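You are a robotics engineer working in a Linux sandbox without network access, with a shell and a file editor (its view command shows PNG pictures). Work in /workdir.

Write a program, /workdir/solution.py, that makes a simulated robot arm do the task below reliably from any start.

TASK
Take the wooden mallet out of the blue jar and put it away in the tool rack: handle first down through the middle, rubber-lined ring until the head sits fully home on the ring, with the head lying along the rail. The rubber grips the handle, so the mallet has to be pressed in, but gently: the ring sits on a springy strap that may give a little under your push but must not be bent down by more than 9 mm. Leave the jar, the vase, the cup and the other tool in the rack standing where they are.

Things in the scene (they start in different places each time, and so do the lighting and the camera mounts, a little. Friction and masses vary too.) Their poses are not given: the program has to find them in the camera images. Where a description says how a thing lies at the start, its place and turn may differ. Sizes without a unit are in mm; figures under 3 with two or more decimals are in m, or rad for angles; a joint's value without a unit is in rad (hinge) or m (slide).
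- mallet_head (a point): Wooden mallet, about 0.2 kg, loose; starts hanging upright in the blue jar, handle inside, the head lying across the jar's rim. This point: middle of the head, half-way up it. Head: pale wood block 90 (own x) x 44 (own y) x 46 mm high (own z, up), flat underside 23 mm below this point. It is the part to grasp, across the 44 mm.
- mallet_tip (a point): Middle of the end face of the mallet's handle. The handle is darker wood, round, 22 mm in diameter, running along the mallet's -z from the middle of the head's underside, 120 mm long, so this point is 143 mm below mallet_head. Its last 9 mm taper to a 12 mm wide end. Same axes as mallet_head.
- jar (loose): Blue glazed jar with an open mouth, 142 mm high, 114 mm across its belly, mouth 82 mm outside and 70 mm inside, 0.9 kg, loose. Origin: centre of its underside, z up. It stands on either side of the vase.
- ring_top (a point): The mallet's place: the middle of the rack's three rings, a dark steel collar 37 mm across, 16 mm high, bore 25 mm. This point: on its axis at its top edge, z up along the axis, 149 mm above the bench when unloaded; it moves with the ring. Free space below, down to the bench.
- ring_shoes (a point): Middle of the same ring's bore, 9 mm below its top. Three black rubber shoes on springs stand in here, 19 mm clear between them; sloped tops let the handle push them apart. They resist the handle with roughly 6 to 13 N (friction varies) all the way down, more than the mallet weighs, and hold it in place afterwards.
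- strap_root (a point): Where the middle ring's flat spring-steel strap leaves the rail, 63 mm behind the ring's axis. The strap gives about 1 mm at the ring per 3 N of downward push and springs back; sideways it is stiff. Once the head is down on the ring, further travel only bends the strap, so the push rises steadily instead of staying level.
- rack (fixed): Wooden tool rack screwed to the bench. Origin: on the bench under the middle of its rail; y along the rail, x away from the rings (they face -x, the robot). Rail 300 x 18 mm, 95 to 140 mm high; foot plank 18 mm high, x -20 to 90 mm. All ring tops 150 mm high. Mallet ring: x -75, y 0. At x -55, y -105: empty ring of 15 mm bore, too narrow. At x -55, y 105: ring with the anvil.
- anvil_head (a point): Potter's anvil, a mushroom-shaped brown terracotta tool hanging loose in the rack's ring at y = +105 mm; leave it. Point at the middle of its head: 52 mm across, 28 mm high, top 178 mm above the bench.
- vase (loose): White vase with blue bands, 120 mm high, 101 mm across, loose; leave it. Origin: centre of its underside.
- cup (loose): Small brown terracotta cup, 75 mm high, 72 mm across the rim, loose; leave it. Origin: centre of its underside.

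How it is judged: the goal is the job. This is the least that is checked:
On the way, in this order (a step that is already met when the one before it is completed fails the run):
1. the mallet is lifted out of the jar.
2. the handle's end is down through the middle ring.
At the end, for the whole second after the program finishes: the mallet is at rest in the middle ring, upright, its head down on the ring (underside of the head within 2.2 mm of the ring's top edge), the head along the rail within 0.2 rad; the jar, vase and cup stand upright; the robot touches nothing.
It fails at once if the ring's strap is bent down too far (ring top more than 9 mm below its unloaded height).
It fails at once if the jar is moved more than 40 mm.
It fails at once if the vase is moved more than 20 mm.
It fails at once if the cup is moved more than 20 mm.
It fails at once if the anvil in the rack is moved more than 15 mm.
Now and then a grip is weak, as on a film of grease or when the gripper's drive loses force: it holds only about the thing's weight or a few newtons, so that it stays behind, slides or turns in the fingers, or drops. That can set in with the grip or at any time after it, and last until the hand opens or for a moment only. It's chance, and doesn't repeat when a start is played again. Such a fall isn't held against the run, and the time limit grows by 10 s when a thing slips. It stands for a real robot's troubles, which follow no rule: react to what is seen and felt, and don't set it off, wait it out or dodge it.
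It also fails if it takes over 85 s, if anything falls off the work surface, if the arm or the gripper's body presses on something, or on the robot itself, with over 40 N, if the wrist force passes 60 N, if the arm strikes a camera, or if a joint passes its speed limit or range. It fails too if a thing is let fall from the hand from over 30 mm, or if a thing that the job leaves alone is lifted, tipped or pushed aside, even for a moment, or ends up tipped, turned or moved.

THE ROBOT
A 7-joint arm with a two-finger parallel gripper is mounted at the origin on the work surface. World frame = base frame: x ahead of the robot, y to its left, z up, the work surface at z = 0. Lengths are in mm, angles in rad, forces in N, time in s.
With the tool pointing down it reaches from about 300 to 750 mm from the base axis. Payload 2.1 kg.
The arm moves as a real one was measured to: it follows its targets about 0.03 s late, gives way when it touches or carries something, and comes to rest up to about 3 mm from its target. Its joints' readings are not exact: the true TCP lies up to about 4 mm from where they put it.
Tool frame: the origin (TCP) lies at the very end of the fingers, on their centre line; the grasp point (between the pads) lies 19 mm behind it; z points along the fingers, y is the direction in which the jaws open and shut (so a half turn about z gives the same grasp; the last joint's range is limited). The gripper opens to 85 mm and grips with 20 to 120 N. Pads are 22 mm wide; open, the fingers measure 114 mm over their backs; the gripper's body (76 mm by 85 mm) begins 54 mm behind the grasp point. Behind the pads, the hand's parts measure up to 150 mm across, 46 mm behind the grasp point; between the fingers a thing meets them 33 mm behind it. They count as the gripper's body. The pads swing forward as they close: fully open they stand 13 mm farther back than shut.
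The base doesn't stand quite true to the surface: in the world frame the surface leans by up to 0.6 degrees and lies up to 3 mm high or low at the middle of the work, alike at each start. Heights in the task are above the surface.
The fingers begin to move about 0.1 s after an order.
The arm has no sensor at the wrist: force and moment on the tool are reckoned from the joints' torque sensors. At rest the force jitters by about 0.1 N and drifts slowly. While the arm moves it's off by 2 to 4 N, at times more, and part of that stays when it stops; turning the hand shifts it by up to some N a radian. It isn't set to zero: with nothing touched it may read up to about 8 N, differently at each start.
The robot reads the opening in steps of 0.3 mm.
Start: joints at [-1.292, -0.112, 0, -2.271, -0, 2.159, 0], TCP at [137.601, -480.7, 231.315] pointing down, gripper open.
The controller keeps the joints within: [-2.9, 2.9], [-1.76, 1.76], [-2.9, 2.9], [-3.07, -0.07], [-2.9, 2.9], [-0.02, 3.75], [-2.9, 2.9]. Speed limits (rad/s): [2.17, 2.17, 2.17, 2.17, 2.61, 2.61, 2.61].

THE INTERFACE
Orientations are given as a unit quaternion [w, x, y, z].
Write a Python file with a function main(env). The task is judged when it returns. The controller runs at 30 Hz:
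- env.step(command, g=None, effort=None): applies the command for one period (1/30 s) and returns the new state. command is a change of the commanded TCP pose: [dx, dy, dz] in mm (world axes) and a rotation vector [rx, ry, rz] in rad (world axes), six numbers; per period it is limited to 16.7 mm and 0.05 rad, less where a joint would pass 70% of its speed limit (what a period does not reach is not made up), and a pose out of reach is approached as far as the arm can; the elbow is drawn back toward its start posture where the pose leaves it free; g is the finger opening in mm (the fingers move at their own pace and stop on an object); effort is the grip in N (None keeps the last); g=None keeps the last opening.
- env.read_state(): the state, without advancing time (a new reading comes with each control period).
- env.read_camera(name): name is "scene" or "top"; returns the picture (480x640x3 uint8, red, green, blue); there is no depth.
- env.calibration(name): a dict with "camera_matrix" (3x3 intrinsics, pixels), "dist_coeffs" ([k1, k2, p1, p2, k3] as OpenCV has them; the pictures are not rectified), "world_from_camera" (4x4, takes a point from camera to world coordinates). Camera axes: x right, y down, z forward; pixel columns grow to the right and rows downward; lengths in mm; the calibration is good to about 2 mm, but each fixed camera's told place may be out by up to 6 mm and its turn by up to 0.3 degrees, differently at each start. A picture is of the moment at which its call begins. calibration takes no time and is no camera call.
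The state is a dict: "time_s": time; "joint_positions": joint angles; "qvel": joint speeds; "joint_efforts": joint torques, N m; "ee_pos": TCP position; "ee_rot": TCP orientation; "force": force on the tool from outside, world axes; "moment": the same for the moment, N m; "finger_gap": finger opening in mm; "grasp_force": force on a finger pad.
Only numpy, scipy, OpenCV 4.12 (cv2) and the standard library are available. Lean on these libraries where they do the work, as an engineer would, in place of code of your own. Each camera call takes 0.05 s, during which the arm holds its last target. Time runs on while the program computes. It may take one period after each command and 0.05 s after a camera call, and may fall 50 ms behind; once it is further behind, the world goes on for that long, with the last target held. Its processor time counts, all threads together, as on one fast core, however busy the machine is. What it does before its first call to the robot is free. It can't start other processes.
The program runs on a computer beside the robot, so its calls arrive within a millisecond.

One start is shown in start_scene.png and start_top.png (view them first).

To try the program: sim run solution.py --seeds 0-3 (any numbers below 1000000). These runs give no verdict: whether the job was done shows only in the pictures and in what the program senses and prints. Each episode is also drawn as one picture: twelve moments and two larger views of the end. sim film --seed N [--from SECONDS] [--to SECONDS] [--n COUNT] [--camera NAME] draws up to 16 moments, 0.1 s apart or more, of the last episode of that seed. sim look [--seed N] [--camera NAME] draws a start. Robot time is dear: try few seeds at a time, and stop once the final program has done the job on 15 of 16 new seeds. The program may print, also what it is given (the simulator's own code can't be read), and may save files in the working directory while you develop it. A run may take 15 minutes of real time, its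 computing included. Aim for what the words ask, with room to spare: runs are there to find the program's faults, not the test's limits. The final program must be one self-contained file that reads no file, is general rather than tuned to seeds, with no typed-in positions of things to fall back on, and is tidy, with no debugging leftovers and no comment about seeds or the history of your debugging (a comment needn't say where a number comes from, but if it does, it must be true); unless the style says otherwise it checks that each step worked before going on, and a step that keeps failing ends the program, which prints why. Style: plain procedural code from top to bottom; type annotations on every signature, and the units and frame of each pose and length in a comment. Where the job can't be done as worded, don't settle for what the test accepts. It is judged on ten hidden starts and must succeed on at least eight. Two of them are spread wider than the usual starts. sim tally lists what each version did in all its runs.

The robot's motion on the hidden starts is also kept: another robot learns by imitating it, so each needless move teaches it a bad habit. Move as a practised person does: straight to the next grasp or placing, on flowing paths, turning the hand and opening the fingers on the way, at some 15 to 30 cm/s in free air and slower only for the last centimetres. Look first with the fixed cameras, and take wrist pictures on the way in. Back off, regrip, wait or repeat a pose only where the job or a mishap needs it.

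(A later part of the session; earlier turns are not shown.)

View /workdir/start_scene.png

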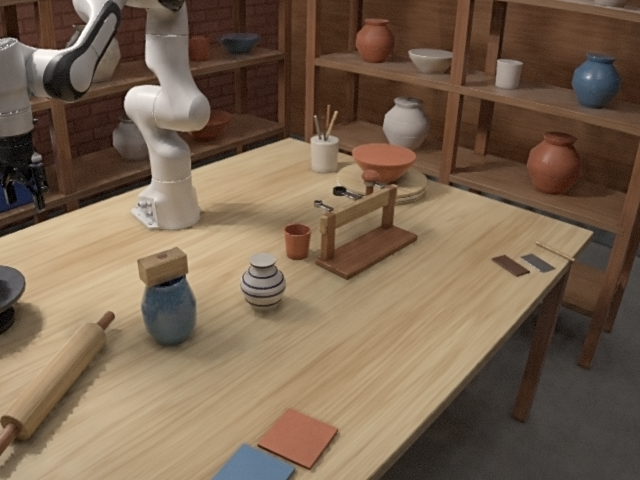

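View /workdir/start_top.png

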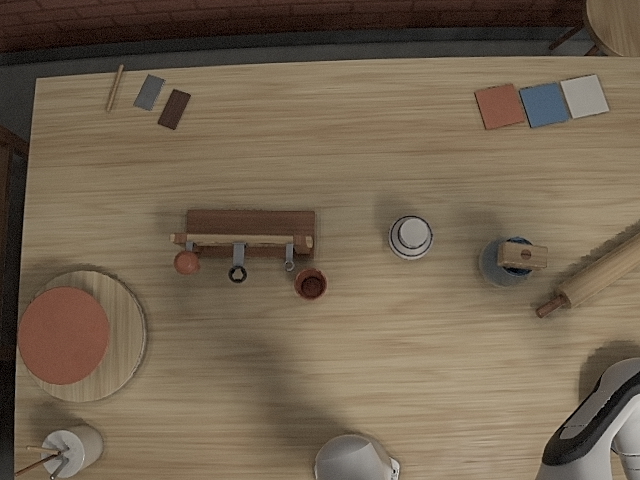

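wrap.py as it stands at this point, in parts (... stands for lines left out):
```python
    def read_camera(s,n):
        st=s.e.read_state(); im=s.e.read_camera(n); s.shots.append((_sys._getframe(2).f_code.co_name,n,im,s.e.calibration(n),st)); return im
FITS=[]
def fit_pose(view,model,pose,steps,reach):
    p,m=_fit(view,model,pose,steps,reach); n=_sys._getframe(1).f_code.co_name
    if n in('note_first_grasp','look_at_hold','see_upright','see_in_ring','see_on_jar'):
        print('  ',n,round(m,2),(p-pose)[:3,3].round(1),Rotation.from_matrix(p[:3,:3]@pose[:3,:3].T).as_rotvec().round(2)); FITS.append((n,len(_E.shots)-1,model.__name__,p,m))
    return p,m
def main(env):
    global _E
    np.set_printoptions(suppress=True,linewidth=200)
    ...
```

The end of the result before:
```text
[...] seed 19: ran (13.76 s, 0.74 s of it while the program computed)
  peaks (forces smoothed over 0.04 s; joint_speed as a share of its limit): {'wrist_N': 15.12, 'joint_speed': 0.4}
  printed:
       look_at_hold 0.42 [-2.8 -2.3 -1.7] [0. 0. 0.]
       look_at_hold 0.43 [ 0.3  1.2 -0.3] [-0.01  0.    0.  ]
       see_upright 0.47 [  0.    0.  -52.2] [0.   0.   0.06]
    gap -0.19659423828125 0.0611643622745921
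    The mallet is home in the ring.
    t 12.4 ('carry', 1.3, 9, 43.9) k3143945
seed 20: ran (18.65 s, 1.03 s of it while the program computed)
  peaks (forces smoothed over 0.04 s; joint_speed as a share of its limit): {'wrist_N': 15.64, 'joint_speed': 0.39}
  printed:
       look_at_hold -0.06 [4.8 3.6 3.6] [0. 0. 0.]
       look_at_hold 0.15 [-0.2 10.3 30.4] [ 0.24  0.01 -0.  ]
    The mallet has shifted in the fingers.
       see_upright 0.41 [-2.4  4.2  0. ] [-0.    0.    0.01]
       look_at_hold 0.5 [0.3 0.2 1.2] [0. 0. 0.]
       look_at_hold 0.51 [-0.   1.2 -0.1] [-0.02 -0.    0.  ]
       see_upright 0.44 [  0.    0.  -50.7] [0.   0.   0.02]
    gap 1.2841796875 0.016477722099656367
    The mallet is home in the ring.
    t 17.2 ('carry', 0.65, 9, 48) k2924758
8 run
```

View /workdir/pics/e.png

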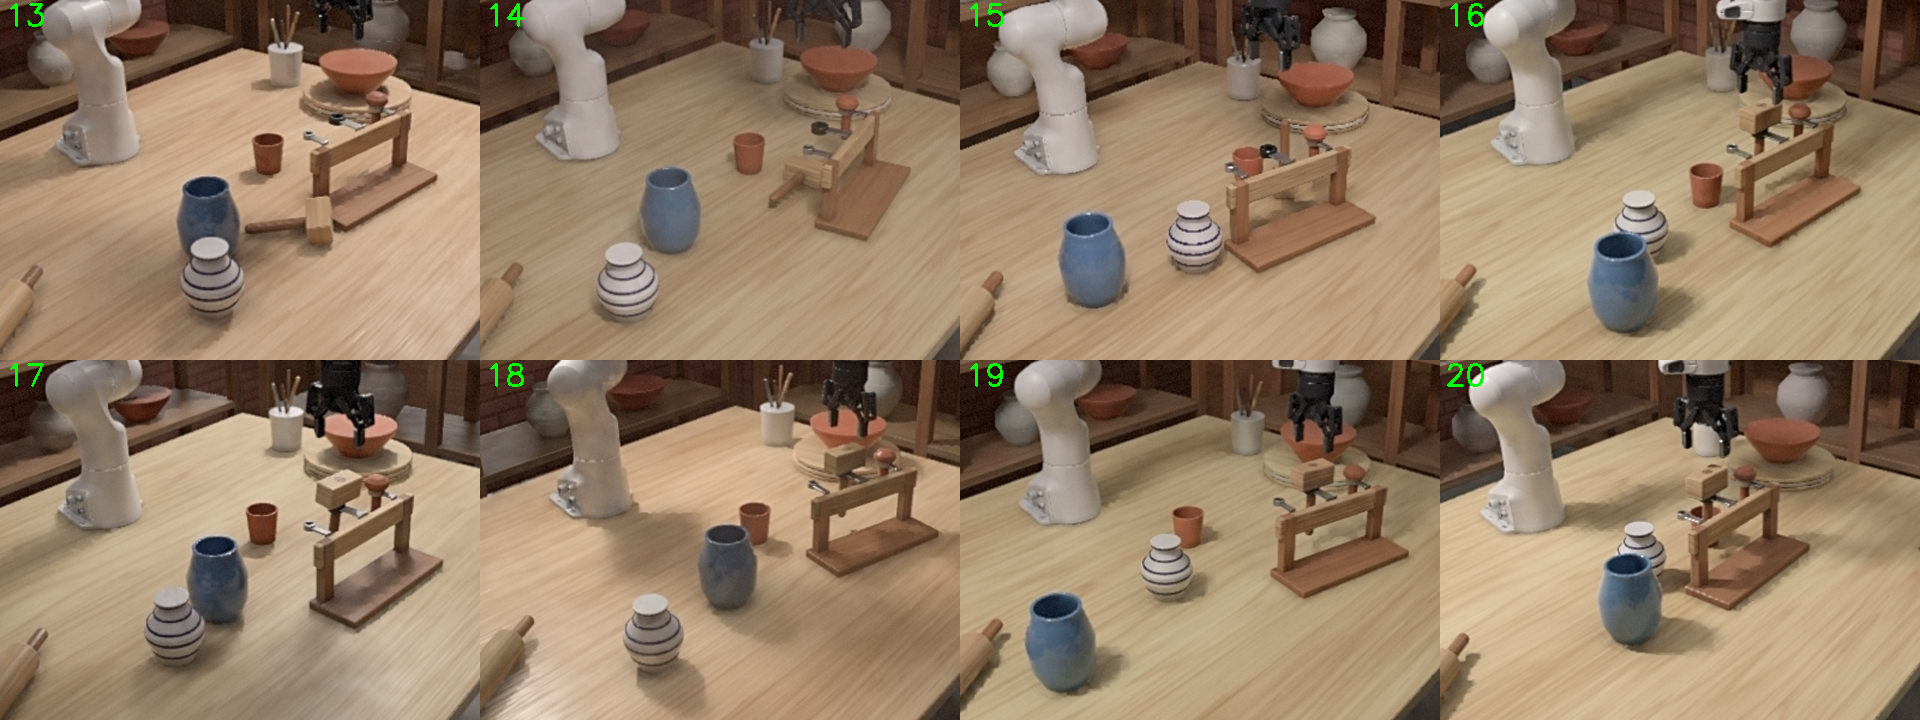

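```bash
cd /workdir; cat > ik.py <<'E'
from p1 import *
import pickle
np.set_printoptions(suppress=True,linewidth=200,precision=2)
a=[0,0,0,82.5,-82.5,0,88];d=[333,0,316,0,384,0,0];al=np.array([0,-1,1,1,-1,1,1])*np.pi/2
def fk(q):
    T=np.eye(4);F=[]
    for i in range(7):
        c,s,C,S=np.cos(q[i]),np.sin(q[i]),np.cos(al[i]),np.sin(al[i])
        T=T@np.array([[c,-s,0,a[i]],[s*C,c*C,-S,-S*d[i]],[s*S,c*S,C,C*d[i]],[0,0,0,1]]);F.append(T)
    return F
st=pickle.load(open('data/s0.pkl','rb'))['state'];q0=st['joint_positions'];tool=np.linalg.inv(fk(q0)[-1])@hand_pose(st);print(tool)
def go(q,G,n=80):
    S=fk(q)[-1]@tool;ch=np.r_[(G-S)[:3,3],Rotation.from_matrix(G[:3,:3]@S[:3,:3].T).as_rotvec()];Q=[]
    for P in moved(S,np.outer(np.linspace(0,1,n),ch)):
        F=fk(q);T=F[-1]@tool;J=np.array([np.r_[np.cross(f[:3,2],(T-f)[:3,3])/1000,f[:3,2]] for f in F]).T
        e=np.r_[(P-T)[:3,3]/1000,Rotation.from_matrix(P[:3,:3]@T[:3,:3].T).as_rotvec()];Ji=np.linalg.pinv(J)
        q=q+Ji@e+(np.eye(7)-Ji@J)@(q0-q)*.03;Q.append(q)
    return np.array(Q)
for r in([430,286],[615,100],[442,112],[522,38],[560,280],[400,0]):
  for ps in(0.7,1.0,1.3):
    for flip in(1,-1):
        b=np.arctan2(r[1],r[0]);y=b+ps-(np.pi if flip<0 else 0)
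        q=go(q0,make_pose([500,-100,330],-1))[-1];q=go(q,make_pose([*r,330],y))[-1]
        G=make_pose([*r,260],y);G[:3,:3]=G[:3,:3]@Rotation.from_rotvec([0,-flip*np.pi/2,0]).as_matrix()
        Q=go(q,G);G[2,3]=205;Q2=go(Q[-1],G);F=fk(Q2[-1]);print(r,ps,flip,Q2[-1],'max6',Q[:,5].max().round(2),'rate',(np.abs(np.diff(Q,axis=0)).max()*80/1.57).round(1),'wrist',F[4][:3,3].round())
for i in range(5,21):
    L,S,F=pickle.load(open(f'data/r{i}.pkl','rb')); print(i,min(s['grasp_force'] for t,c,s in L if 'carry' in t or 'press' in t),L[-1][2]['joint_positions'])
E
python3 ik.py; cat > t4.py <<'E'
from p1 import *
import pickle
from t1 import draw
o=[]
for i in range(24):
    d=pickle.load(open(f'data/s{i}.pkl','rb')); top,sc=[Shot(d[c][1],d['cal_'+c]) for c in('top','scene')]
    for r,h in((36,75),(28,120)):
        P=scan(top,arc((0,0,0),r,48),h,[0],6); m=lambda e:arc((0,0,0),r,40)
        f=[(p,fit_pose(close_up(top,p[:3,3],70),m,p,[STEP_X,STEP_Y],(1,1))[1]+fit_pose(close_up(sc,p[:3,3],70),m,p,[STEP_X,STEP_Y],(10,10))[1]) for p in P]
        o.append(draw(top,max(f,key=lambda x:x[1])[0],m,35,150))
for i in (5,8,11,13+6):
    L,S,F=pickle.load(open(f'data/r{i}.pkl','rb'))
    for n,k,mod,p,m in F[-3:]: 
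        o.append(draw(Shot(S[k][2],S[k][3]),p,lambda e:np.zeros((1,6)),45,150,transform(p,TIP/2)))
cv2.imwrite('pics/z.png',np.vstack([np.hstack(o[i:i+12]) for i in range(0,60,12)]))
E
python3 t4.py
```

View /workdir/pics/z.png

```text
[[  1.    0.   -0.    0. ]
 [ -0.   -1.    0.   -0. ]
 [ -0.   -0.   -1.  280.4]
 [  0.    0.    0.    1. ]]
[430, 286] 0.7 1 [-0.61  0.22  0.67 -2.66  1.86  1.79 -2.89] max6 2.33 rate 1.6 wrist [330.  23. 290.]
[430, 286] 0.7 -1 [-0.67  0.23  0.74 -2.66  1.85  1.81  0.25] max6 2.15 rate 1.3 wrist [331.  23. 290.]
[430, 286] 1.0 1 [-0.79  0.45  0.81 -2.44  1.41  1.85 -2.72] max6 2.1 rate 1.3 wrist [399.   5. 285.]
[430, 286] 1.0 -1 [-0.74  0.43  0.77 -2.44  1.42  1.83  0.41] max6 1.98 rate 1.1 wrist [399.   5. 286.]
[430, 286] 1.3 1 [-1.02  0.92  1.11 -2.22  0.77  2.   -2.37] max6 1.95 rate 1.1 wrist [459.   0. 268.]
[430, 286] 1.3 -1 [-0.7   0.62  0.76 -2.18  1.06  1.74  0.6 ] max6 1.87 rate 1.0 wrist [470.   4. 278.]
[615, 100] 0.7 1 [-0.74  0.4   0.53 -2.36  1.93  1.92 -2.82] max6 2.46 rate 2.0 wrist [411. -95. 288.]
[615, 100] 0.7 -1 [-0.88  0.44  0.68 -2.35  1.9   1.99  0.3 ] max6 2.46 rate 2.0 wrist [412. -96. 289.]
[615, 100] 1.0 1 [-1.01  0.65  0.78 -2.13  1.41  1.99 -2.61] max6 2.22 rate 1.5 wrist [ 463. -140.  281.]
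[615, 100] 1.0 -1 [-0.93  0.61  0.69 -2.13  1.45  1.93  0.52] max6 2.21 rate 1.5 wrist [ 463. -140.  281.]
[615, 100] 1.3 1 [-1.23  1.15  1.12 -1.89  0.63  2.07 -2.18] max6 2.03 rate 1.2 wrist [ 513. -171.  256.]
[615, 100] 1.3 -1 [-0.87  0.79  0.66 -1.84  1.08  1.77  0.73] max6 2.0 rate 1.2 wrist [ 526. -172.  271.]
[442, 112] 0.7 1 [-0.8   0.08  0.42 -2.81  1.8   1.66 -2.9 ] max6 2.37 rate 1.6 wrist [ 262. -104.  291.]
[442, 112] 0.7 -1 [-0.82  0.08  0.44 -2.81  1.8   1.66  0.24] max6 2.11 rate 1.3 wrist [ 262. -104.  291.]
[442, 112] 1.0 1 [-0.94  0.26  0.52 -2.58  1.42  1.65 -2.79] max6 2.1 rate 1.1 wrist [ 325. -144.  288.]
[442, 112] 1.0 -1 [-0.93  0.26  0.51 -2.58  1.42  1.65  0.35] max6 1.93 rate 1.1 wrist [ 325. -144.  288.]
[442, 112] 1.3 1 [-1.14  0.51  0.76 -2.34  1.04  1.68 -2.62] max6 1.94 rate 0.9 wrist [ 392. -167.  281.]
[442, 112] 1.3 -1 [-0.95  0.44  0.56 -2.33  1.11  1.6   0.48] max6 1.84 rate 1.0 wrist [ 395. -167.  283.]
[522, 38] 0.7 1 [-0.86  0.2   0.43 -2.65  1.89  1.75 -2.87] max6 2.4 rate 1.7 wrist [ 305. -141.  290.]
[522, 38] 0.7 -1 [-0.92  0.2   0.49 -2.64  1.88  1.76  0.27] max6 2.29 rate 1.5 wrist [ 305. -141.  290.]
[522, 38] 1.0 1 [-1.03  0.38  0.55 -2.41  1.48  1.74 -2.73] max6 2.14 rate 1.2 wrist [ 357. -192.  286.]
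[522, 38] 1.0 -1 [-1.02  0.37  0.53 -2.41  1.48  1.74  0.41] max6 2.08 rate 1.3 wrist [ 357. -192.  286.]
[522, 38] 1.3 1 [-1.26  0.67  0.82 -2.17  1.02  1.78 -2.51] max6 1.97 rate 1.1 wrist [ 416. -227.  276.]
[522, 38] 1.3 -1 [-1.02  0.56  0.56 -2.15  1.14  1.65  0.57] max6 1.95 rate 1.1 wrist [ 420. -228.  279.]
[560, 280] 0.7 1 [-0.55  0.44  0.65 -2.35  1.91  1.98 -2.83] max6 2.45 rate 2.0 wrist [425.  33. 289.]
[560, 280] 0.7 -1 [-0.71  0.5   0.81 -2.34  1.86  2.06  0.28] max6 2.45 rate 2.0 wrist [426.  32. 289.]
[560, 280] 1.0 1 [-0.87  0.79  0.98 -2.13  1.28  2.14 -2.58] max6 2.24 rate 1.6 wrist [483.   6. 279.]
[560, 280] 1.0 -1 [-0.72  0.67  0.8  -2.13  1.39  2.01  0.53] max6 2.22 rate 1.5 wrist [485.   6. 281.]
[560, 280] 1.3 1 [-1.    1.34  1.24 -1.9   0.39  2.16 -2.04] max6 2.09 rate 1.1 wrist [537. -10. 244.]
[560, 280] 1.3 -1 [-0.63  0.84  0.75 -1.84  1.03  1.82  0.76] max6 2.01 rate 1.3 wrist [554.  -7. 269.]
[400, 0] 0.7 1 [-0.91 -0.01  0.14 -2.94  1.68  1.59 -2.93] max6 2.48 rate 2.3 wrist [ 174. -167.  291.]
[400, 0] 0.7 -1 [-0.95 -0.01  0.18 -2.94  1.68  1.59  0.21] max6 2.06 rate 1.5 wrist [ 174. -167.  291.]
[400, 0] 1.0 1 [-1.05  0.15  0.27 -2.7   1.36  1.55 -2.85] max6 2.12 rate 1.2 wrist [ 227. -222.  289.]
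[400, 0] 1.0 -1 [-1.06  0.15  0.28 -2.7   1.36  1.55  0.29] max6 1.88 rate 1.2 wrist [ 227. -222.  289.]
[400, 0] 1.3 1 [-1.21  0.33  0.48 -2.46  1.07  1.53 -2.73] max6 1.93 rate 0.9 wrist [ 291. -261.  286.]
[400, 0] 1.3 -1 [-1.1   0.32  0.37 -2.46  1.09  1.49  0.39] max6 1.79 rate 1.0 wrist [ 293. -261.  286.]
5 81.13317847251892 [ 0.08  0.25  0.04 -1.83 -0.01  2.08  1.83]
6 80.68203806877136 [ 0.11  0.11  0.05 -2.02 -0.01  2.13  1.81]
7 81.00377440452576 [ 0.22  0.11  0.05 -2.02 -0.01  2.13 -1.14]
8 81.57400488853455 [ 0.39  0.16  0.05 -1.95 -0.01  2.12  1.85]
9 81.56251788139343 [ 0.19  0.07  0.06 -2.06 -0.01  2.14  1.67]
10 81.59678220748901 [ 0.08 -0.08  0.06 -2.26 -0.01  2.18  1.93]
11 0.0 [ 0.53 -0.06  0.05 -2.24 -0.    2.18  2.44]
12 0.0 [ 0.5  -0.02  0.07 -2.19 -0.    2.18  2.34]
13 0.0 [ 0.14 -0.01  0.26 -1.95  0.01  1.94 -1.03]
14 0.0 [ 0.01  0.03  0.33 -1.9  -0.02  1.93  1.71]
15 0.0 [-0.16 -0.07  0.32 -2.02  0.02  1.95  1.99]
16 0.0 [ 0.29  0.02  0.04 -2.19 -0.01  2.21  1.99]
17 0.0 [ 0.18  0.11  0.04 -1.93 -0.02  2.04  1.88]
18 22.076030373573303 [ 0.46  0.15  0.05 -1.97 -0.01  2.12 -0.8 ]
19 6.2806543707847595 [ 0.35  0.15  0.06 -1.97 -0.01  2.12  2.25]
20 0.0 [ 0.21 -0.24  0.04 -2.43  0.    2.19  1.8 ]
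```

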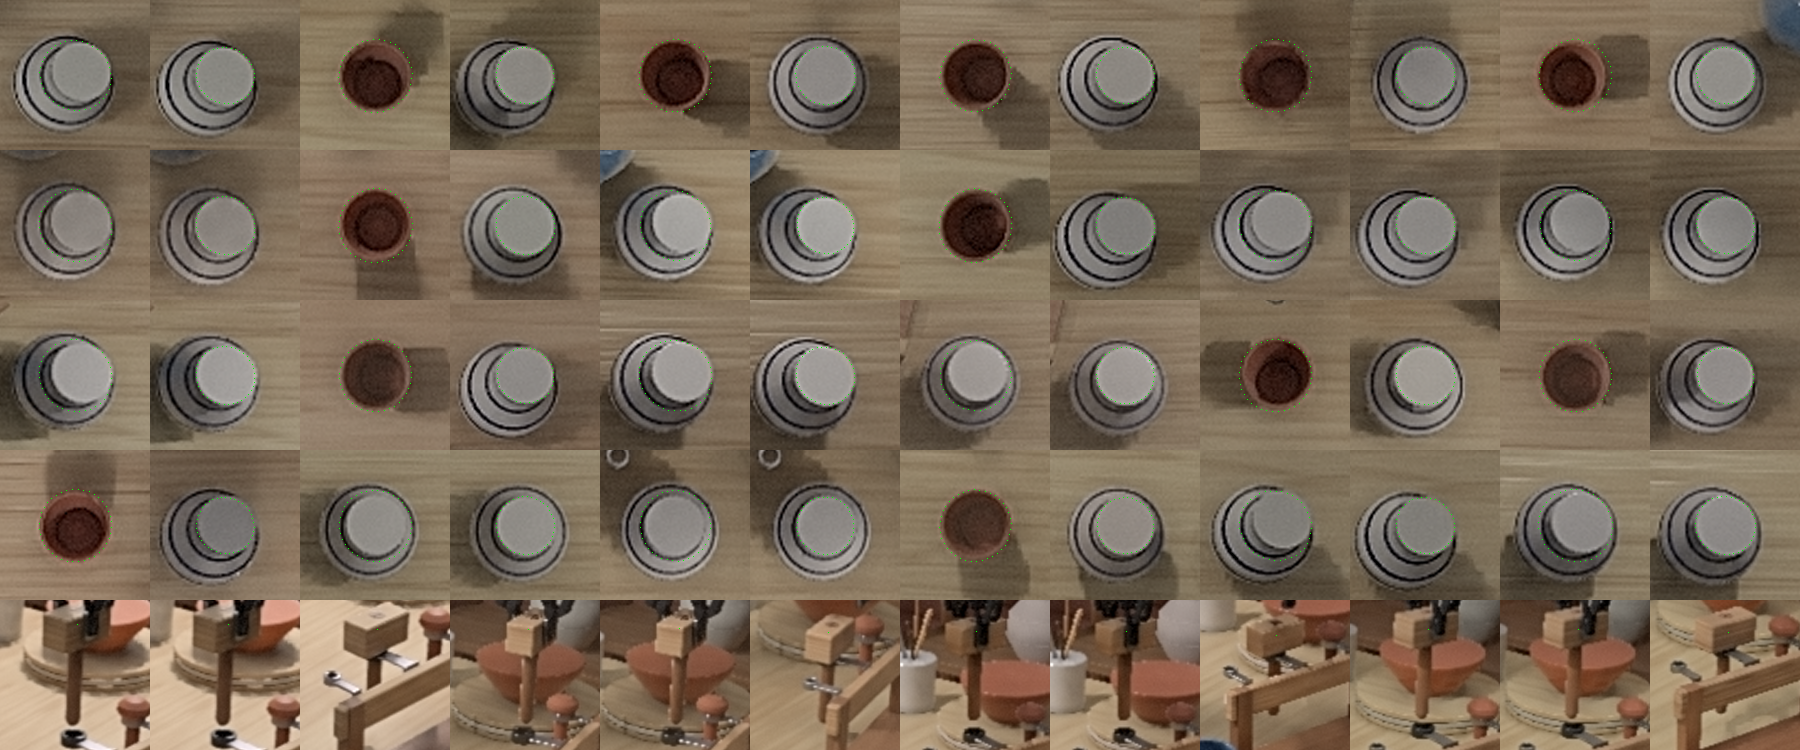

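```bash
cd /workdir; python3 - <<'E'
s=open('p1.py').read()
# fits may use several views
a=s.index("def fit_pose"); b=s.index("def best_fit")
s=s[:a]+'''def fit_pose(views: list[View], model: Model, pose: Array, steps: list[Array],
             reach: tuple[int, ...]) -> tuple[Array, float]:
    """The best pose (world, mm) near `pose`, and its mean edge match in the views.

    Each of `steps` is one way to move, as in `moved`. A grid of up to `reach` such steps
    to either side is searched, and its best point is polished.
    """
    samples = [model(transform(np.linalg.inv(pose), view.eye)) for view in views]

    def matches(amounts: Array) -> Array:
        poses = moved(pose, amounts @ steps)
        return sum(edge_match(*pair, poses) for pair in zip(views, samples)) / len(views)

    grid = np.mgrid[tuple(slice(-n, n + 1) for n in reach)].reshape(len(reach), -1).T
    best = grid[np.argmax(matches(grid))]
    simplex = best + 0.5 * np.eye(len(best) + 1, len(best))
    result = minimize(lambda amounts: -matches(amounts[None])[0], best, method="Nelder-Mead",
                      options={"initial_simplex": simplex, "xatol": 0.05, "fatol": 1e-3})
    return moved(pose, result.x[None] @ steps)[0], -float(result.fun)


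'''+s[b:]
import re
s=re.sub(r"fit_pose\((close_up\([^()]*\))",r"fit_pose([\1]",s).replace("fit_pose(view,","fit_pose([view],")
s=s.replace('''    """Gaussian estimate of the quantities above; updated in place."""
    mean: Array
    covariance: Array
''','''    """Gaussian estimate of the quantities above; updated in place."""
    mean: Array
    covariance: Array
    grasp: Array  # pose of the mallet when it was gripped (hand frame, mm)
''').replace("# mallet in the hand: shift (mm) and rotation vector, hand frame","# correction of `grasp`: shift (mm) and rotation vector, hand axes")
s=s.replace('''def hold_of(vector: Array) -> Array:
    """Pose of the mallet in the hand frame (mm)."""
    return moved(np.eye(4), vector[None, HOLD])[0]''','''def hold_of(belief: Belief) -> Array:
    """Pose of the mallet in the hand frame (mm)."""
    return moved(belief.grasp, belief.mean[None, HOLD])[0]''').replace("np.diag(np.square(spread)))\n    belief.mean[RING]","np.diag(np.square(spread)), np.eye(4))\n    belief.mean[RING]")
s=s.replace('''def nearest_half_turn(yaw: float, near: float) -> float:
    """`yaw` plus the number of half turns that brings it closest to `near` (rad)."""
    return near + (yaw - near + np.pi / 2) % np.pi - np.pi / 2
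''','''def heading(vector: Array) -> float:
    """Direction (rad) of a vector seen from above."""
    return float(np.arctan2(vector[1], vector[0]))


def level_distance(one: Array, other: Array) -> float:
    """Distance (mm) between two points (world, mm) seen from above."""
    return float(np.linalg.norm((one - other)[:2]))
''').replace("return float(np.arctan2(pose[1, 0], pose[0, 0]))","return heading(pose[:3, 0])").replace("np.arctan2(eye[1], eye[0]), 2.0","heading(eye), 2.0").replace("    heading = np.arctan2(eye[1], eye[0])\n","").replace("16, heading + np.pi","16, heading(eye) + np.pi").replace("16, heading, np.pi","16, heading(eye), np.pi")
s=s.replace('''def projection_of(''','''def shift(vector: Array) -> Array:
    """The change, as in `moved`, that only shifts by `vector` (mm)."""
    return np.r_[vector, 0, 0, 0]


def spin(vector: Array) -> Array:
    """The change, as in `moved`, that only turns by the rotation `vector` (rad)."""
    return np.r_[0, 0, 0, vector]


def projection_of(''').replace("and rotation vector (rad), world axes.\"\"\"\n    poses","and rotation vector (rad), parent axes.\"\"\"\n    poses")
s=s.replace("TRIES = 4\n","TRIES = 5  # grasps before giving up\n").replace("GRASP_DEPTH =","PADS = 19.0  # mm, middle of the pads behind the TCP\nPALM = 50.0  # mm behind the TCP, where a thing between the fingers meets the hand\nGRASP_DEPTH =")
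open('p1.py','w').write(s)

t=open('p2.py').read()
plan=t[t.index("# ---------------------------------------------------------------- motion"):t.index("def glide")]
open('p2.py','w').write('''

def scene_view(env: Any, belief: Belief, centre: Array, radius: float) -> View:
    """A new close-up around `centre` (world, mm) from the corrected scene camera."""
    return close_up(corrected(take_shot(env, "scene"), belief.mean[SCENE]), centre, radius)


def note_grasp(env: Any, belief: Belief, mallet: Array) -> None:
    """Set the hold after gripping the mallet that lay at `mallet` (world, mm).

    The jaws bring its axis into their middle plane; it keeps its place and tilt along the pads.
    """
    hold = np.linalg.inv(hand_pose(env.read_state())) @ mallet
    squaring = Rotation.align_vectors(hold[:3, 2] * (1, 0, 1), hold[:3, 2])[0].as_matrix()
    belief.grasp[:3] = squaring @ hold[:3]
    belief.grasp[1, 3] = belief.mean[HOLD] = 0
    loosen_hold(belief, (2, 0.7, 2, 0.008, 0.02, 0.01))


def note_first_grasp(env: Any, belief: Belief) -> None:
    """Tie the hold to where the head lay, and see how far the jaws have pushed it over."""
    hand, scene = hand_pose(env.read_state()), take_shot(env, "scene")
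    expected = hand @ hold_of(belief)
    shot = corrected(scene, belief.mean[SCENE])
    seen, match = fit_pose([close_up(shot, expected[:3, 3], 80)], head_model, expected,
                           [shift(2 * hand[:3, 1])], (6,))
    pixels, to_hand = pixels_of(shot, seen[:3, 3]), np.linalg.inv(hand)
    weight = 0.7 if match > 0.15 else 0.0  # the fingers hide part of the head

    def errors(vector: Array) -> Array:
        head = hold_of(belief._replace(mean=vector))[:3, 3]
        return np.r_[(head - transform(to_hand, vector[HEAD]))[::2] / 0.7,
                     weight * sight_error(scene, vector[SCENE], transform(hand, head), pixels)]

    loosen_hold(belief, (30, 0.7, 30, 0.008, 0.008, 0.01))
    update(belief, errors)


def look_at_hold(env: Any, belief: Belief) -> bool:
    """Measure the carried mallet with the scene camera; False if it isn't seen in the hand."""
    hand, scene = hand_pose(env.read_state()), take_shot(env, "scene")
    expected = hand @ hold_of(belief)
    shot = corrected(scene, belief.mean[SCENE])
    views = [close_up(shot, transform(expected, TIP / 2), 150)]
    across = shift(2 * shot.calibration["world_from_camera"][:3, 0])
    seen, match = fit_pose(views, mallet_model, expected, [across, STEP_Z], (5, 2))
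    slides = [shift(2 * hand[:3, 0]), shift(2 * hand[:3, 2]), spin(0.04 * hand[:3, 1])]
    slipped, slipped_match = fit_pose(views, mallet_model, seen, slides, (4, 14, 12))
    if slipped_match > match + 0.04:
        seen, match = slipped, slipped_match
        loosen_hold(belief, (4, 0.7, 15, 0.008, 0.3, 0.01))
    if match < 0.2:
        return False
    marks = (np.zeros(3), TIP)
    pixels = pixels_of(shot, np.array([transform(seen, mark) for mark in marks]))

    def errors(vector: Array) -> Array:
        mallet = hand @ hold_of(belief._replace(mean=vector))
        points = np.array([transform(mallet, mark) for mark in marks])
        return sight_error(scene, vector[SCENE], points, pixels) / np.sqrt(len(marks))

    update(belief, errors)
    return True


def hand_for(belief: Belief, height: float, yaw: float) -> Array:
    """Hand pose (world, mm) that holds the mallet upright on the ring's axis, heading `yaw`,
    with its tip `height` mm above the ring."""
    return make_pose(belief.mean[RING] + height * UP - TIP, yaw) @ np.linalg.inv(hold_of(belief))


def tip_depth(belief: Belief, mallet: Array) -> float:
    """How far (mm) the tip of a mallet (pose: world, mm) is below the unloaded ring's top."""
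    return belief.mean[RING][2] - transform(mallet, TIP)[2]


def in_ring(belief: Belief, mallet: Array) -> bool:
    """Whether a mallet at this pose (world, mm) is held by the ring's shoes."""
    return (mallet[2, 2] > 0.9 and tip_depth(belief, mallet) > 17
            and level_distance(mallet[:3, 3], belief.mean[RING]) < 20)


'''+plan+'''def glide(env: Any, via: list[Array], goal: Array, straight: tuple[float, float] = (0, 0),
          opening: float | None = None, alarm: Callable[[dict], bool] | None = None) -> bool:
    """Follow `plan_path` to `goal` (world, mm), with the fingers going to `opening` (mm).

    Brakes and returns False if `alarm` goes off at a state on the way.
    """
    changes, times = plan_path(hand_pose(env.read_state()), via, goal, straight)
    ticks = np.arange(0, times[-1] + PERIOD, PERIOD)
    commands = np.column_stack([np.convolve(np.diff(np.interp(ticks, times, change)), [0.25] * 4)
                                for change in changes.T])
    for command in commands:
        state = env.step(command, opening)
        if alarm and alarm(state):
            for share in np.linspace(0.8, 0, 6):
                env.step(share * command)
            return False
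    return True


def hand_empty(state: dict) -> bool:
    """Whether the closed fingers have lost what they held."""
    return state["grasp_force"] < 0.1 and state["finger_gap"] < 2 * HEAD_HALF[1] - 6


def grip_weak(state: dict) -> bool:
    """Whether the fingers press much less than they are told to."""
    return state["grasp_force"] < GRIP / 3


def close_on(env: Any, width: float) -> bool:
    """Close the fingers, slowly for the last bit; True if they stop `width` mm apart."""
    for _ in range(20):
        if env.step(STILL, width + 6, 20)["finger_gap"] < width + 22:
            break
    for opening in width + np.array([4, 2, 0, -2, -4]):
        env.step(STILL, opening)
    for _ in range(4):
        env.step(STILL, 0, GRIP)
    return abs(env.read_state()["finger_gap"] - width) < 3


def let_go(env: Any, opening: float) -> None:
    """Send the fingers to `opening` (mm) and wait until they are two thirds there."""
    for _ in range(30):
        if env.step(STILL, opening)["finger_gap"] > 2 / 3 * opening:
            return
    raise Failure("the fingers do not open")


def draw_back(env: Any, distance: float) -> None:
    """Draw the hand back along its fingers by `distance` mm."""
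    glide(env, [], hand_pose(env.read_state()) @ make_pose(distance * UP, 0))


def handy_yaw(env: Any, yaw: float, place: Array) -> float:
    """`yaw` plus the half turns that ask the least of the wrist at `place` (world, mm)."""
    options = yaw + np.pi * np.arange(-2, 3)
    options = options[np.abs(options - heading(place)) < WRIST_RANGE]
    return float(options[np.argmin(np.abs(options - yaw_of(hand_pose(env.read_state()))))])


# ---------------------------------------------------------------- steps of the job

def grasp_head(env: Any, belief: Belief, mallet: Array) -> bool:
    """Grip the head of the standing mallet (pose: world, mm) from above; False on a miss."""
    spot, axis = transform(mallet, -GRASP_DEPTH * UP), mallet[:3, 2]
    mallet = mallet @ make_pose(np.zeros(3), handy_yaw(env, yaw_of(mallet), spot) - yaw_of(mallet))
    far = level_distance(spot, env.read_state()["ee_pos"]) > 15
    glide(env, [spot + 100 * axis, spot + 10 * axis] if far else [],
          mallet @ make_pose(-GRASP_DEPTH * UP, 0), (0, 60), OPEN)
    if not close_on(env, 2 * HEAD_HALF[1]):
        return False
    note_grasp(env, belief, mallet)
    return True


def carry(env: Any, belief: Belief, yaw: float) -> bool:
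    """Draw the mallet straight up and swing it over the ring, heading `yaw`; False if it slips.

    If the grip weakens while the handle is still over the jar's mouth, the mallet is set back.
    """
    before, goal = env.read_state(), hand_for(belief, HOVER, yaw)
    start = before["ee_pos"]
    rise = goal[2, 3] - start[2]

    def slipping(state: dict) -> bool:
        return hand_empty(state) or (grip_weak(state)
                                     and level_distance(state["ee_pos"], start) < 10)

    if glide(env, [start + 0.6 * rise * UP, start + (rise + 40) * UP, goal[:3, 3] + 45 * UP],
             goal, (20, 15), alarm=slipping):
        return True
    state = env.read_state()
    for tick in range(90):
        way = start - state["ee_pos"]
        if hand_empty(state) or way[2] > -3 or state["force"][2] > before["force"][2] + 8:
            break
        state = env.step(shift(np.clip(0.25 * way, -4, 4) * min(1, (tick + 1) / 5)))
    return False


def press(env: Any, belief: Belief, final_depth: float) -> str:
    """Push the mallet down through the ring until its head lands, watching the force.

    Returns "landed", or why it stopped first: "deep" (the tip should be `final_depth` mm in),
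    "slipping" (weak grip, but the ring holds the handle), "blocked" or "lost".
    """
    state, hold = env.read_state(), hold_of(belief)
    slack = PALM - transform(hold, HEAD_TOP)[2]  # mm that the head can slide up the fingers
    free, sliding, speed, outcome = [state["force"]], [], 0.0, ""
    deadline = state["time_s"] + 10
    while not outcome:
        depth = tip_depth(belief, hand_pose(state) @ hold)
        force = state["force"] - np.median(free, axis=0)
        push, sideways = force[2], np.linalg.norm(force[:2])
        if depth < 0 and push < 3:
            free.append(state["force"])
        elif 50 < depth < HANDLE_LENGTH - 6:
            sliding.append(push)

        # The push peaks some 18 mm in, as the shoes spread, and stays level until the head lands.
        allowed = np.interp(depth, (7, 15), (10, MAX_PUSH))
        level = np.median(sliding[-20:]) if len(sliding) > 20 else 13
        if hand_empty(state):
            outcome = "lost"
        elif grip_weak(state) and depth > slack + 30:
            outcome = "slipping"
        elif depth > HANDLE_LENGTH - 6 and push > np.clip(level + 4, 13, MAX_PUSH - 3):
            outcome = "landed"
        elif depth > final_depth:
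            outcome = "deep"
        elif push > allowed or sideways > 20 or state["time_s"] > deadline:
            outcome = "blocked"
        else:
            left = min(final_depth, HANDLE_LENGTH) - depth
            speed = min(speed + 8, np.interp(depth, (-12, 0, 22, 40), (45, 25, 25, 100)),
                        np.interp(left, (3, 30), (18, 100)))  # mm/s
            yielding = 0.04 * force[:2] * (1 - 2.5 / max(sideways, 2.5))  # mm, world
            state = env.step(shift(np.r_[yielding, -speed * PERIOD]))

    # Arm and strap together give about 0.7 mm a newton: take that back, so that nothing springs.
    for share in (0.1, 0.2, 0.3, 0.25, 0.15):
        env.step(shift(0.7 * max(push - 2, 0) * share * UP))
    return outcome


def insert(env: Any, belief: Belief, yaw: float, final_depth: float) -> str:
    """Aim the hovering mallet, heading `yaw`, and `press` it in; returns how that ended."""
    sight = (belief.mean[RING] - env.calibration("scene")["world_from_camera"][:3, 3]) * (1, 1, 0)
    # The aim is least sure along the camera's line of sight, so a miss is made up for there.
    for along in (0, 6, -6):  # mm
        offset = make_pose(along * sight / np.linalg.norm(sight), 0)
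        if not look_at_hold(env, belief):
            print("The camera does not make out the mallet in the hand; going by feel.")
        if not glide(env, [], offset @ hand_for(belief, HOVER - 6, yaw), alarm=hand_empty):
            return "lost"
        outcome = press(env, belief, final_depth)
        depth = tip_depth(belief, hand_pose(env.read_state()) @ hold_of(belief))
        if outcome != "blocked" or depth > 50:
            return outcome
        print("The handle did not enter the ring.")
        if not glide(env, [], offset @ hand_for(belief, HOVER, yaw), alarm=hand_empty):
            return "lost"
    raise Failure("the handle keeps missing the ring")


def seat(env: Any, belief: Belief, mallet: Array, rail: float, untouched: bool) -> str:
    """Take the standing mallet (pose: world, mm) by its head, press it home along the heading
    `rail` and let go. Returns "landed", or what went wrong."""
    outcome = "missed"
    if grasp_head(env, belief, mallet):
        if untouched:
            note_first_grasp(env, belief)
        yaw, beyond_home = handy_yaw(env, rail, belief.mean[RING]), HANDLE_LENGTH + 11
        if in_ring(belief, mallet):
            glide(env, [], hand_for(belief, -tip_depth(belief, mallet), yaw))
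            outcome = press(env, belief, beyond_home)
        elif carry(env, belief, yaw):
            outcome = insert(env, belief, yaw, beyond_home)
        else:
            outcome = "slipping"
    let_go(env, OPEN)
    if level_distance(env.read_state()["ee_pos"], belief.mean[RING]) < 40:
        draw_back(env, 65)
    return outcome


def look_nearby(env: Any, belief: Belief) -> Array | None:
    """Pose (world, mm) of the mallet if it stands in the ring or the jar, whichever the hand
    is nearer to."""
    hand, ring, jar = hand_pose(env.read_state()), belief.mean[RING], belief.mean[HEAD]
    if level_distance(hand[:3, 3], ring) < level_distance(hand[:3, 3], jar):
        place, steps, reach = ring + 75 * UP, [STEP_Z, 2 * STEP_YAW], (28, 6)
    else:
        place, steps, reach = jar, [STEP_X, STEP_Y, 2 * STEP_YAW], (11, 11, 4)
    pose, match = fit_pose([scene_view(env, belief, place, 130)], head_model,
                           make_pose(place, yaw_of(hand)), steps, reach)
    return pose if match > 0.22 else None


# ---------------------------------------------------------------- after a fall

def look_around(env: Any, belief: Belief, lookout: Array) -> list[Shot]:
    """Corrected top and scene shots, with the hand aside over `lookout` (pose: world, mm)."""
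    here = env.read_state()["ee_pos"]
    glide(env, [np.r_[here[:2], max(here[2], SAFE_HEIGHT) + rise] for rise in (5, 30)],
          make_pose(np.r_[lookout[:2, 3], SAFE_HEIGHT], yaw_of(lookout)), (40, 0))
    return [corrected(take_shot(env, "top"), belief.mean[TOP]),
            corrected(take_shot(env, "scene"), belief.mean[SCENE])]


def find_fallen(shots: list[Shot], belief: Belief) -> Array:
    """Pose (world, mm) of the mallet: in the ring or the jar, or lying on the bench."""
    standing = [belief.mean[HEAD]] + [belief.mean[RING] + rise * UP for rise in range(23, 140, 16)]
    guesses = [(head_model, make_pose(place, yaw)) for place in standing for yaw in (0, np.pi / 2)]
    for roll, height in ((0, HEAD_HALF[1]), (np.pi / 2, HEAD_HALF[0])):
        lying = np.eye(4)
        lying[:3, :3] = Rotation.from_euler("zx", (roll, np.pi / 2)).as_matrix()
        outline = mallet_model(1000 * lying[2, :3]).reshape(-1, 3) @ lying[:3, :3].T
        guesses += [(mallet_model, pose @ lying) for pose in
                    scan(shots[0], outline.reshape(-1, 6), height, np.arange(60) * np.pi / 30, 8)]

    rough = []
    for model, pose in guesses:
        views = [close_up(shot, transform(pose, TIP / 3), 140, zoom=1) for shot in shots]
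        reach = (1, 1, 3, 6) if model is head_model else (3, 3, 4, 0)
        steps = [1.5 * STEP_X, 1.5 * STEP_Y, 1.5 * STEP_Z, 4 * STEP_YAW]
        rough.append((*fit_pose(views, model, pose, steps, reach), model))
    fits = []
    for pose, _, model in sorted(rough, key=lambda fit: -fit[1])[:4]:
        views = [close_up(shot, transform(pose, TIP / 3), 140) for shot in shots]
        steps = [STEP_X, STEP_Y, STEP_Z] + [spin(0.05 * axis) for axis in pose[:3, :3].T]
        pose = fit_pose(views, model, pose, steps, (1, 1, 1, 6, 6, 0))[0]
        fits.append(fit_pose(views, model, pose, steps, (1, 1, 1, 1, 1, 4)))
    return best_fit(fits, 0.22, "where the mallet has gone")


def find_obstacles(top: Shot, belief: Belief, rail: float) -> Array:
    """Jar, vase, cup and rack as upright cylinders: rows of x, y, radius, height (world, mm)."""
    jar = belief.mean[HEAD]
    cylinders = [(*jar[:2], 57, JAR_HEIGHT)]
    for rim, radius, height in ((28, 51, 120), (36, 36, 75)):  # vase, cup
        places = [pose[:2, 3] for pose in scan(top, arc((0, 0, 0), rim, 48), height, [0], 12)]
        others = [place for place in places
                  if all(level_distance(place, known[:2]) > known[2] for known in cylinders)]
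        cylinders += [(*place, radius, height) for place in others[:1]]
    rack = make_pose(belief.mean[RING], rail - np.pi / 2)
    parts = [(0, 0, 19, 150), (35, 0, 19, 150), (20, -105, 12, 150), (45, -105, 12, 150),
             (20, 105, 26, 178)]
    for y in range(-140, 141, 20):
        parts += [(75, y, 15, 140), (75, y, 22, 18), (110, y, 22, 18), (145, y, 22, 18)]
    cylinders += [(*transform(rack, np.array([x, y, 0]))[:2], radius, height)
                  for x, y, radius, height in parts]
    return np.array(cylinders)


def clearance(hand: Array, obstacles: Array) -> float:
    """Least room (mm) between obstacles and the half-open hand (pose: world, mm) and wrist."""
    balls = np.array([(0, side * y, z, radius) for side in (-1, 1) for y, z, radius in (
        (28, 10, 14), (34, 35, 16), (48, 65, 22), (25, 90, 30), (0, 115, 46), (0, 160, 46),
        (0, 210, 70))])  # centre (hand frame) and radius, mm
    centres = balls[:, :3] @ hand[:3, :3].T + hand[:3, 3]
    beside = np.linalg.norm(centres[:, None, :2] - obstacles[:, :2], axis=2) - obstacles[:, 2]
    above = centres[:, 2:] - obstacles[:, 3]
    return float(np.min(np.hypot(beside.clip(0), above.clip(0)) - balls[:, 3:]))


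def plan_handle_grasp(mallet: Array, belief: Belief, obstacles: Array) -> Array:
    """Hand pose (world, mm), x toward the tip, that grips a lying mallet's handle from above."""
    bearing = heading(mallet[:3, 3])
    turn = (heading(-mallet[:3, 2]) - bearing + np.pi) % (2 * np.pi) - np.pi
    yaw = bearing + np.clip(turn, -WRIST_RANGE, WRIST_RANGE)
    for lean in (0, 0.2, -0.2, 0.4, -0.4):  # rad about the handle
        for from_head in (52, 62, 72):  # mm from the middle of the head
            spot = transform(mallet, -from_head * UP)
            spot[2] = max(spot[2] + 3, bench_height(belief.mean, spot) + PADS + 6 + 20 * abs(lean))
            pads = make_pose(spot, yaw)
            pads = moved(pads, spin(lean * pads[:3, 0])[None])[0]
            way_in = [pads @ make_pose((back - PADS) * UP, 0) for back in range(0, 150, 25)]
            if min(clearance(hand, obstacles) for hand in way_in) > 6:
                return way_in[0]
    raise Failure("the fallen mallet lies too close to other things to be picked up")


def stand_in_ring(env: Any, belief: Belief, mallet: Array, obstacles: Array) -> Array | None:
    """Pick the lying mallet (pose: world, mm) up by its handle and leave it standing in the ring.

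    Returns its new pose (world, mm), or None if it isn't seen there.
    """
    grasp, ring = plan_handle_grasp(mallet, belief, obstacles), belief.mean[RING]
    above = [transform(grasp, back * UP) for back in (290, 100)]
    # Going by way of the wrist's middle position keeps each turn within the last joint's range.
    midway = make_pose(above[0], heading(grasp[:3, 3]))
    glide(env, [], midway, opening=HALF_OPEN)
    glide(env, [], grasp @ make_pose(200 * UP, 0))
    glide(env, [], grasp)
    held = close_on(env, 2 * HANDLE_RADIUS)
    note_grasp(env, belief, mallet)
    if not (held and glide(env, [], grasp @ make_pose(230 * UP, 0), alarm=hand_empty)):
        let_go(env, HALF_OPEN)
        glide(env, [], grasp @ make_pose(230 * UP, 0))
        glide(env, [], midway)
        return None

    # The hand comes in level and at a slant to the arm, where no joint is near its limit.
    approach = heading(ring) + 0.85
    yaw = approach - heading(-hold_of(belief)[2, :3])
    goal = hand_for(belief, HOVER, yaw)
    glide(env, [], midway)
    glide(env, [goal[:3, 3] + 110 * UP], goal, (0, 40))
    insert(env, belief, yaw, 30)
    expected = hand_pose(env.read_state()) @ hold_of(belief)
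    let_go(env, HALF_OPEN)
    draw_back(env, 95)
    glide(env, [], make_pose(env.read_state()["ee_pos"] + 160 * UP, approach - np.pi), (50, 0))
    expected = make_pose(np.r_[ring[:2], expected[2, 3]], yaw)
    pose, match = fit_pose([scene_view(env, belief, expected[:3, 3], 100)], head_model, expected,
                           [STEP_Z, 2 * STEP_YAW], (8, 8))
    return pose if match > 0.22 else None


# ---------------------------------------------------------------- the job

def put_away(env: Any) -> None:
    """Put the mallet home, taking it up again wherever a slip leaves it."""
    lookout = hand_pose(env.read_state())  # world, mm; here the arm hides nothing
    belief, mallet, rail = survey(take_shot(env, "top"), take_shot(env, "scene"))
    landings = 0
    for attempt in range(TRIES):
        if mallet is None:
            shots = look_around(env, belief, lookout)
            mallet = find_fallen(shots, belief)
            if abs(mallet[2, 2]) < 0.4:
                mallet = stand_in_ring(env, belief, mallet, find_obstacles(shots[0], belief, rail))
            elif mallet[2, 2] < 0.8:
                raise Failure("the fallen mallet is upside down or propped up out of grasp")
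            if mallet is None:
                continue
        outcome = seat(env, belief, mallet, rail, untouched=attempt == 0)
        mallet = look_nearby(env, belief)
        if outcome != "landed":
            print(f"Try {attempt + 1} ended early: {outcome}.")
            landings = 0
            continue
        landings += 1
        looks_home = (mallet is not None and tip_depth(belief, mallet) > HANDLE_LENGTH - HOME_GAP
                      and abs(np.sin(yaw_of(mallet) - rail)) < 0.2)
        # A pixel is as wide as the gap allowed, so a second landing from a fresh grip also counts.
        if looks_home or landings > 1:
            return
    raise Failure(f"the mallet is not home after {TRIES} tries")


def main(env: Any) -> None:
    """Put the mallet away, or say why not."""
    try:
        put_away(env)
        print("The mallet is home in the ring.")
    except Failure as failure:
        print(f"Stopped: {failure}.")
''')
t=open('p2.py').read()
t=t.replace("    above = [transform(grasp, back * UP) for back in (290, 100)]\n","").replace("make_pose(above[0],","make_pose(transform(grasp, 290 * UP),")
open('p2.py','w').write(t)
s=open('p1.py').read()
s=s.replace("OPEN = 85.0  # mm between the fingers\n","WRIST_RANGE = 2.65  # rad that the hand may turn either way from the arm's heading\nSAFE_HEIGHT = 320.0  # mm, world; a TCP this high passes over everything\nOPEN = 85.0  # mm between the fingers, for the head\nHALF_OPEN = 48.0  # mm between the fingers, for the handle\n").replace("HEAD_HALF = ","STILL = np.zeros(6)  # the command that holds the pose\nHEAD_HALF = ",1)
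open('p1.py','w').write(s)
w=open('wrap.py').read().replace("'see_upright','see_in_ring','see_on_jar'","'look_nearby','stand_in_ring'")
w=w.replace("def main(env):","_ff=find_fallen\ndef find_fallen(s,b):\n    FITS.append(('B',tuple(b)));p=_ff(s,b); print('fallen',p[:3,3].round(),p[:3,2].round(2),p[:3,0].round(2)); return p\ndef main(env):")
open('wrap.py','w').write(w)
E
python3 mk.py; cat > t5.py <<'E'
import solution,pickle,time
from solution import *
from t1 import draw
np.set_printoptions(suppress=True,linewidth=200,precision=2)
bf=best_fit
def spy(f,l,w):
    if 'gone' in w: print([round(x[1],2) for x in f]); l=0
    return bf(f,l,w)
solution.best_fit=spy
o=[]
for i in (13,14,15):
    L,S,F=pickle.load(open(f'data/r{i}.pkl','rb')); sh=[Shot(s[2],s[3]) for s in S]
    B,m,rail=survey(sh[0],sh[1]); shots=[corrected(sh[-2],B.mean[TOP]),corrected(sh[-1],B.mean[SCENE])]
    t=time.process_time();p=find_fallen(shots,B); print(p[:3],time.process_time()-t)
    ob=find_obstacles(sh[0],B,rail); print(ob[:3])
    try: print(plan_handle_grasp(p,B,ob))
    except Failure as e: print(e)
    o.append(np.vstack([draw(s,p,mallet_model,80,400) for s in shots]))
cv2.imwrite('pics/z.png',np.hstack(o))
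E
OMP_NUM_THREADS=1 python3 t5.py; cat > ik2.py <<'E'
exec(open('ik.py').read().split('for r in(')[0])
for r in([430,286],[615,100],[442,112],[522,38],[560,280]):
  for m in([500,-150],[400,100],[600,0]):
    b=np.arctan2(r[1],r[0]); q=go(q0,make_pose([*m,300],heading(m)))[-1]
    G=make_pose([*r,260],b+.85-np.pi);G[:3,:3]=G[:3,:3]@Rotation.from_rotvec([0,np.pi/2,0]).as_matrix()
    Q=go(q,G);print(r,m,Q.min(0),Q.max(0),(np.abs(np.diff(Q,axis=0)).max()*80/2.5).round(1))
E
python3 ik2.py
```

View /workdir/pics/z.png

```text
[0.27, 0.27, 0.29, 0.29]
[[  0.14   0.46   0.88 397.42]
 [ -0.24  -0.84   0.48 473.07]
 [  0.96  -0.28  -0.01  55.16]] 3.07099669
[[ 496.18 -159.66   57.    142.  ]
 [ 610.   -270.     51.    120.  ]
 [ 368.    166.     36.     75.  ]]
[[ -0.93   0.37   0.   351.72]
 [ -0.37  -0.93   0.   448.26]
 [  0.     0.     1.    39.7 ]
 [  0.     0.     0.     1.  ]]
[0.23, 0.26, 0.3, 0.22]
[[  0.19   0.37   0.91 460.34]
 [ -0.21  -0.89   0.41 445.93]
 [  0.96  -0.27  -0.09  45.66]] 2.893475766
[[ 445.9  -153.12   57.    142.  ]
 [ 536.   -338.     51.    120.  ]
 [ 366.    164.     36.     75.  ]]
[[ -0.96   0.27   0.   413.03]
 [ -0.27  -0.96   0.   424.86]
 [  0.     0.     1.    34.27]
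 [  0.     0.     0.     1.  ]]
[0.2, 0.19, 0.18, 0.23]
[[ -0.18  -0.22   0.96 501.21]
 [  0.95   0.23   0.23 336.07]
 [ -0.27   0.95   0.16  13.21]] 2.786699466
[[ 466.54 -319.83   57.    142.  ]
 [ 538.   -140.     51.    120.  ]
 [ 408.    176.     36.     75.  ]]
[[ -1.     0.1    0.   451.31]
 [ -0.1   -1.     0.   324.1 ]
 [  0.     0.     1.     6.45]
 [  0.     0.     0.     1.  ]]
[[  1.    0.   -0.    0. ]
 [ -0.   -1.    0.   -0. ]
 [ -0.   -0.   -1.  280.4]
 [  0.    0.    0.    1. ]]
[430, 286] [500, -150] [-0.8  -0.12  0.49 -2.6   0.06  1.63 -0.05] [-0.65  0.09  0.69 -1.99  1.7   1.97  0.51] 1.0
[430, 286] [400, 100] [-0.63 -0.53  0.56 -2.59  0.3   1.65 -0.25] [-0.4   0.09  0.67 -2.19  1.7   1.93  0.46] 1.0
[430, 286] [600, 0] [-0.73  0.1   0.63 -2.59 -0.11  1.68  0.07] [-0.6   0.26  0.75 -1.72  1.7   1.92  0.5 ] 1.0
[615, 100] [500, -150] [-0.9  -0.12  0.48 -2.29  0.06  1.7  -0.05] [-0.8   0.35  0.66 -1.84  1.72  1.97  0.55] 1.0
[615, 100] [400, 100] [-0.85 -0.53  0.49 -2.41  0.3   1.71 -0.25] [-0.4   0.34  0.62 -2.07  1.73  1.93  0.52] 1.0
[615, 100] [600, 0] [-0.94  0.16  0.58 -2.29 -0.11  1.73  0.07] [-0.62  0.41  0.71 -1.62  1.71  1.93  0.53] 1.0
[442, 112] [500, -150] [-0.89 -0.12  0.41 -2.75  0.06  1.58 -0.05] [-0.8   0.03  0.49 -1.99  1.64  1.97  0.44] 0.9
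[442, 112] [400, 100] [-0.79 -0.53  0.37 -2.75  0.3   1.58 -0.25] [-0.4  -0.04  0.56 -2.27  1.64  1.93  0.44] 0.8
[442, 112] [600, 0] [-0.9  -0.05  0.47 -2.75 -0.11  1.58  0.07] [-0.62  0.21  0.66 -1.76  1.64  1.92  0.44] 0.8
[522, 38] [500, -150] [-0.95 -0.12  0.42 -2.58  0.06  1.68 -0.05] [-0.8   0.13  0.49 -1.94  1.71  1.97  0.47] 1.0
[522, 38] [400, 100] [-0.88 -0.53  0.37 -2.58  0.3   1.65 -0.25] [-0.4   0.1   0.56 -2.22  1.72  1.93  0.47] 0.9
[522, 38] [600, 0] [-0.99  0.1   0.52 -2.58 -0.11  1.7   0.07] [-0.62  0.26  0.66 -1.73  1.71  1.92  0.47] 0.9
[560, 280] [500, -150] [-0.8  -0.12  0.49 -2.28  0.06  1.68 -0.05] [-0.7   0.39  0.79 -1.89  1.69  1.97  0.6 ] 1.0
[560, 280] [400, 100] [-0.68 -0.53  0.56 -2.41  0.3   1.71 -0.25] [-0.4   0.39  0.77 -2.06  1.69  1.95  0.52] 1.0
[560, 280] [600, 0] [-0.75  0.16  0.62 -2.28 -0.11  1.69  0.07] [-0.58  0.41  0.84 -1.61  1.67  1.99  0.6 ] 1.1
```

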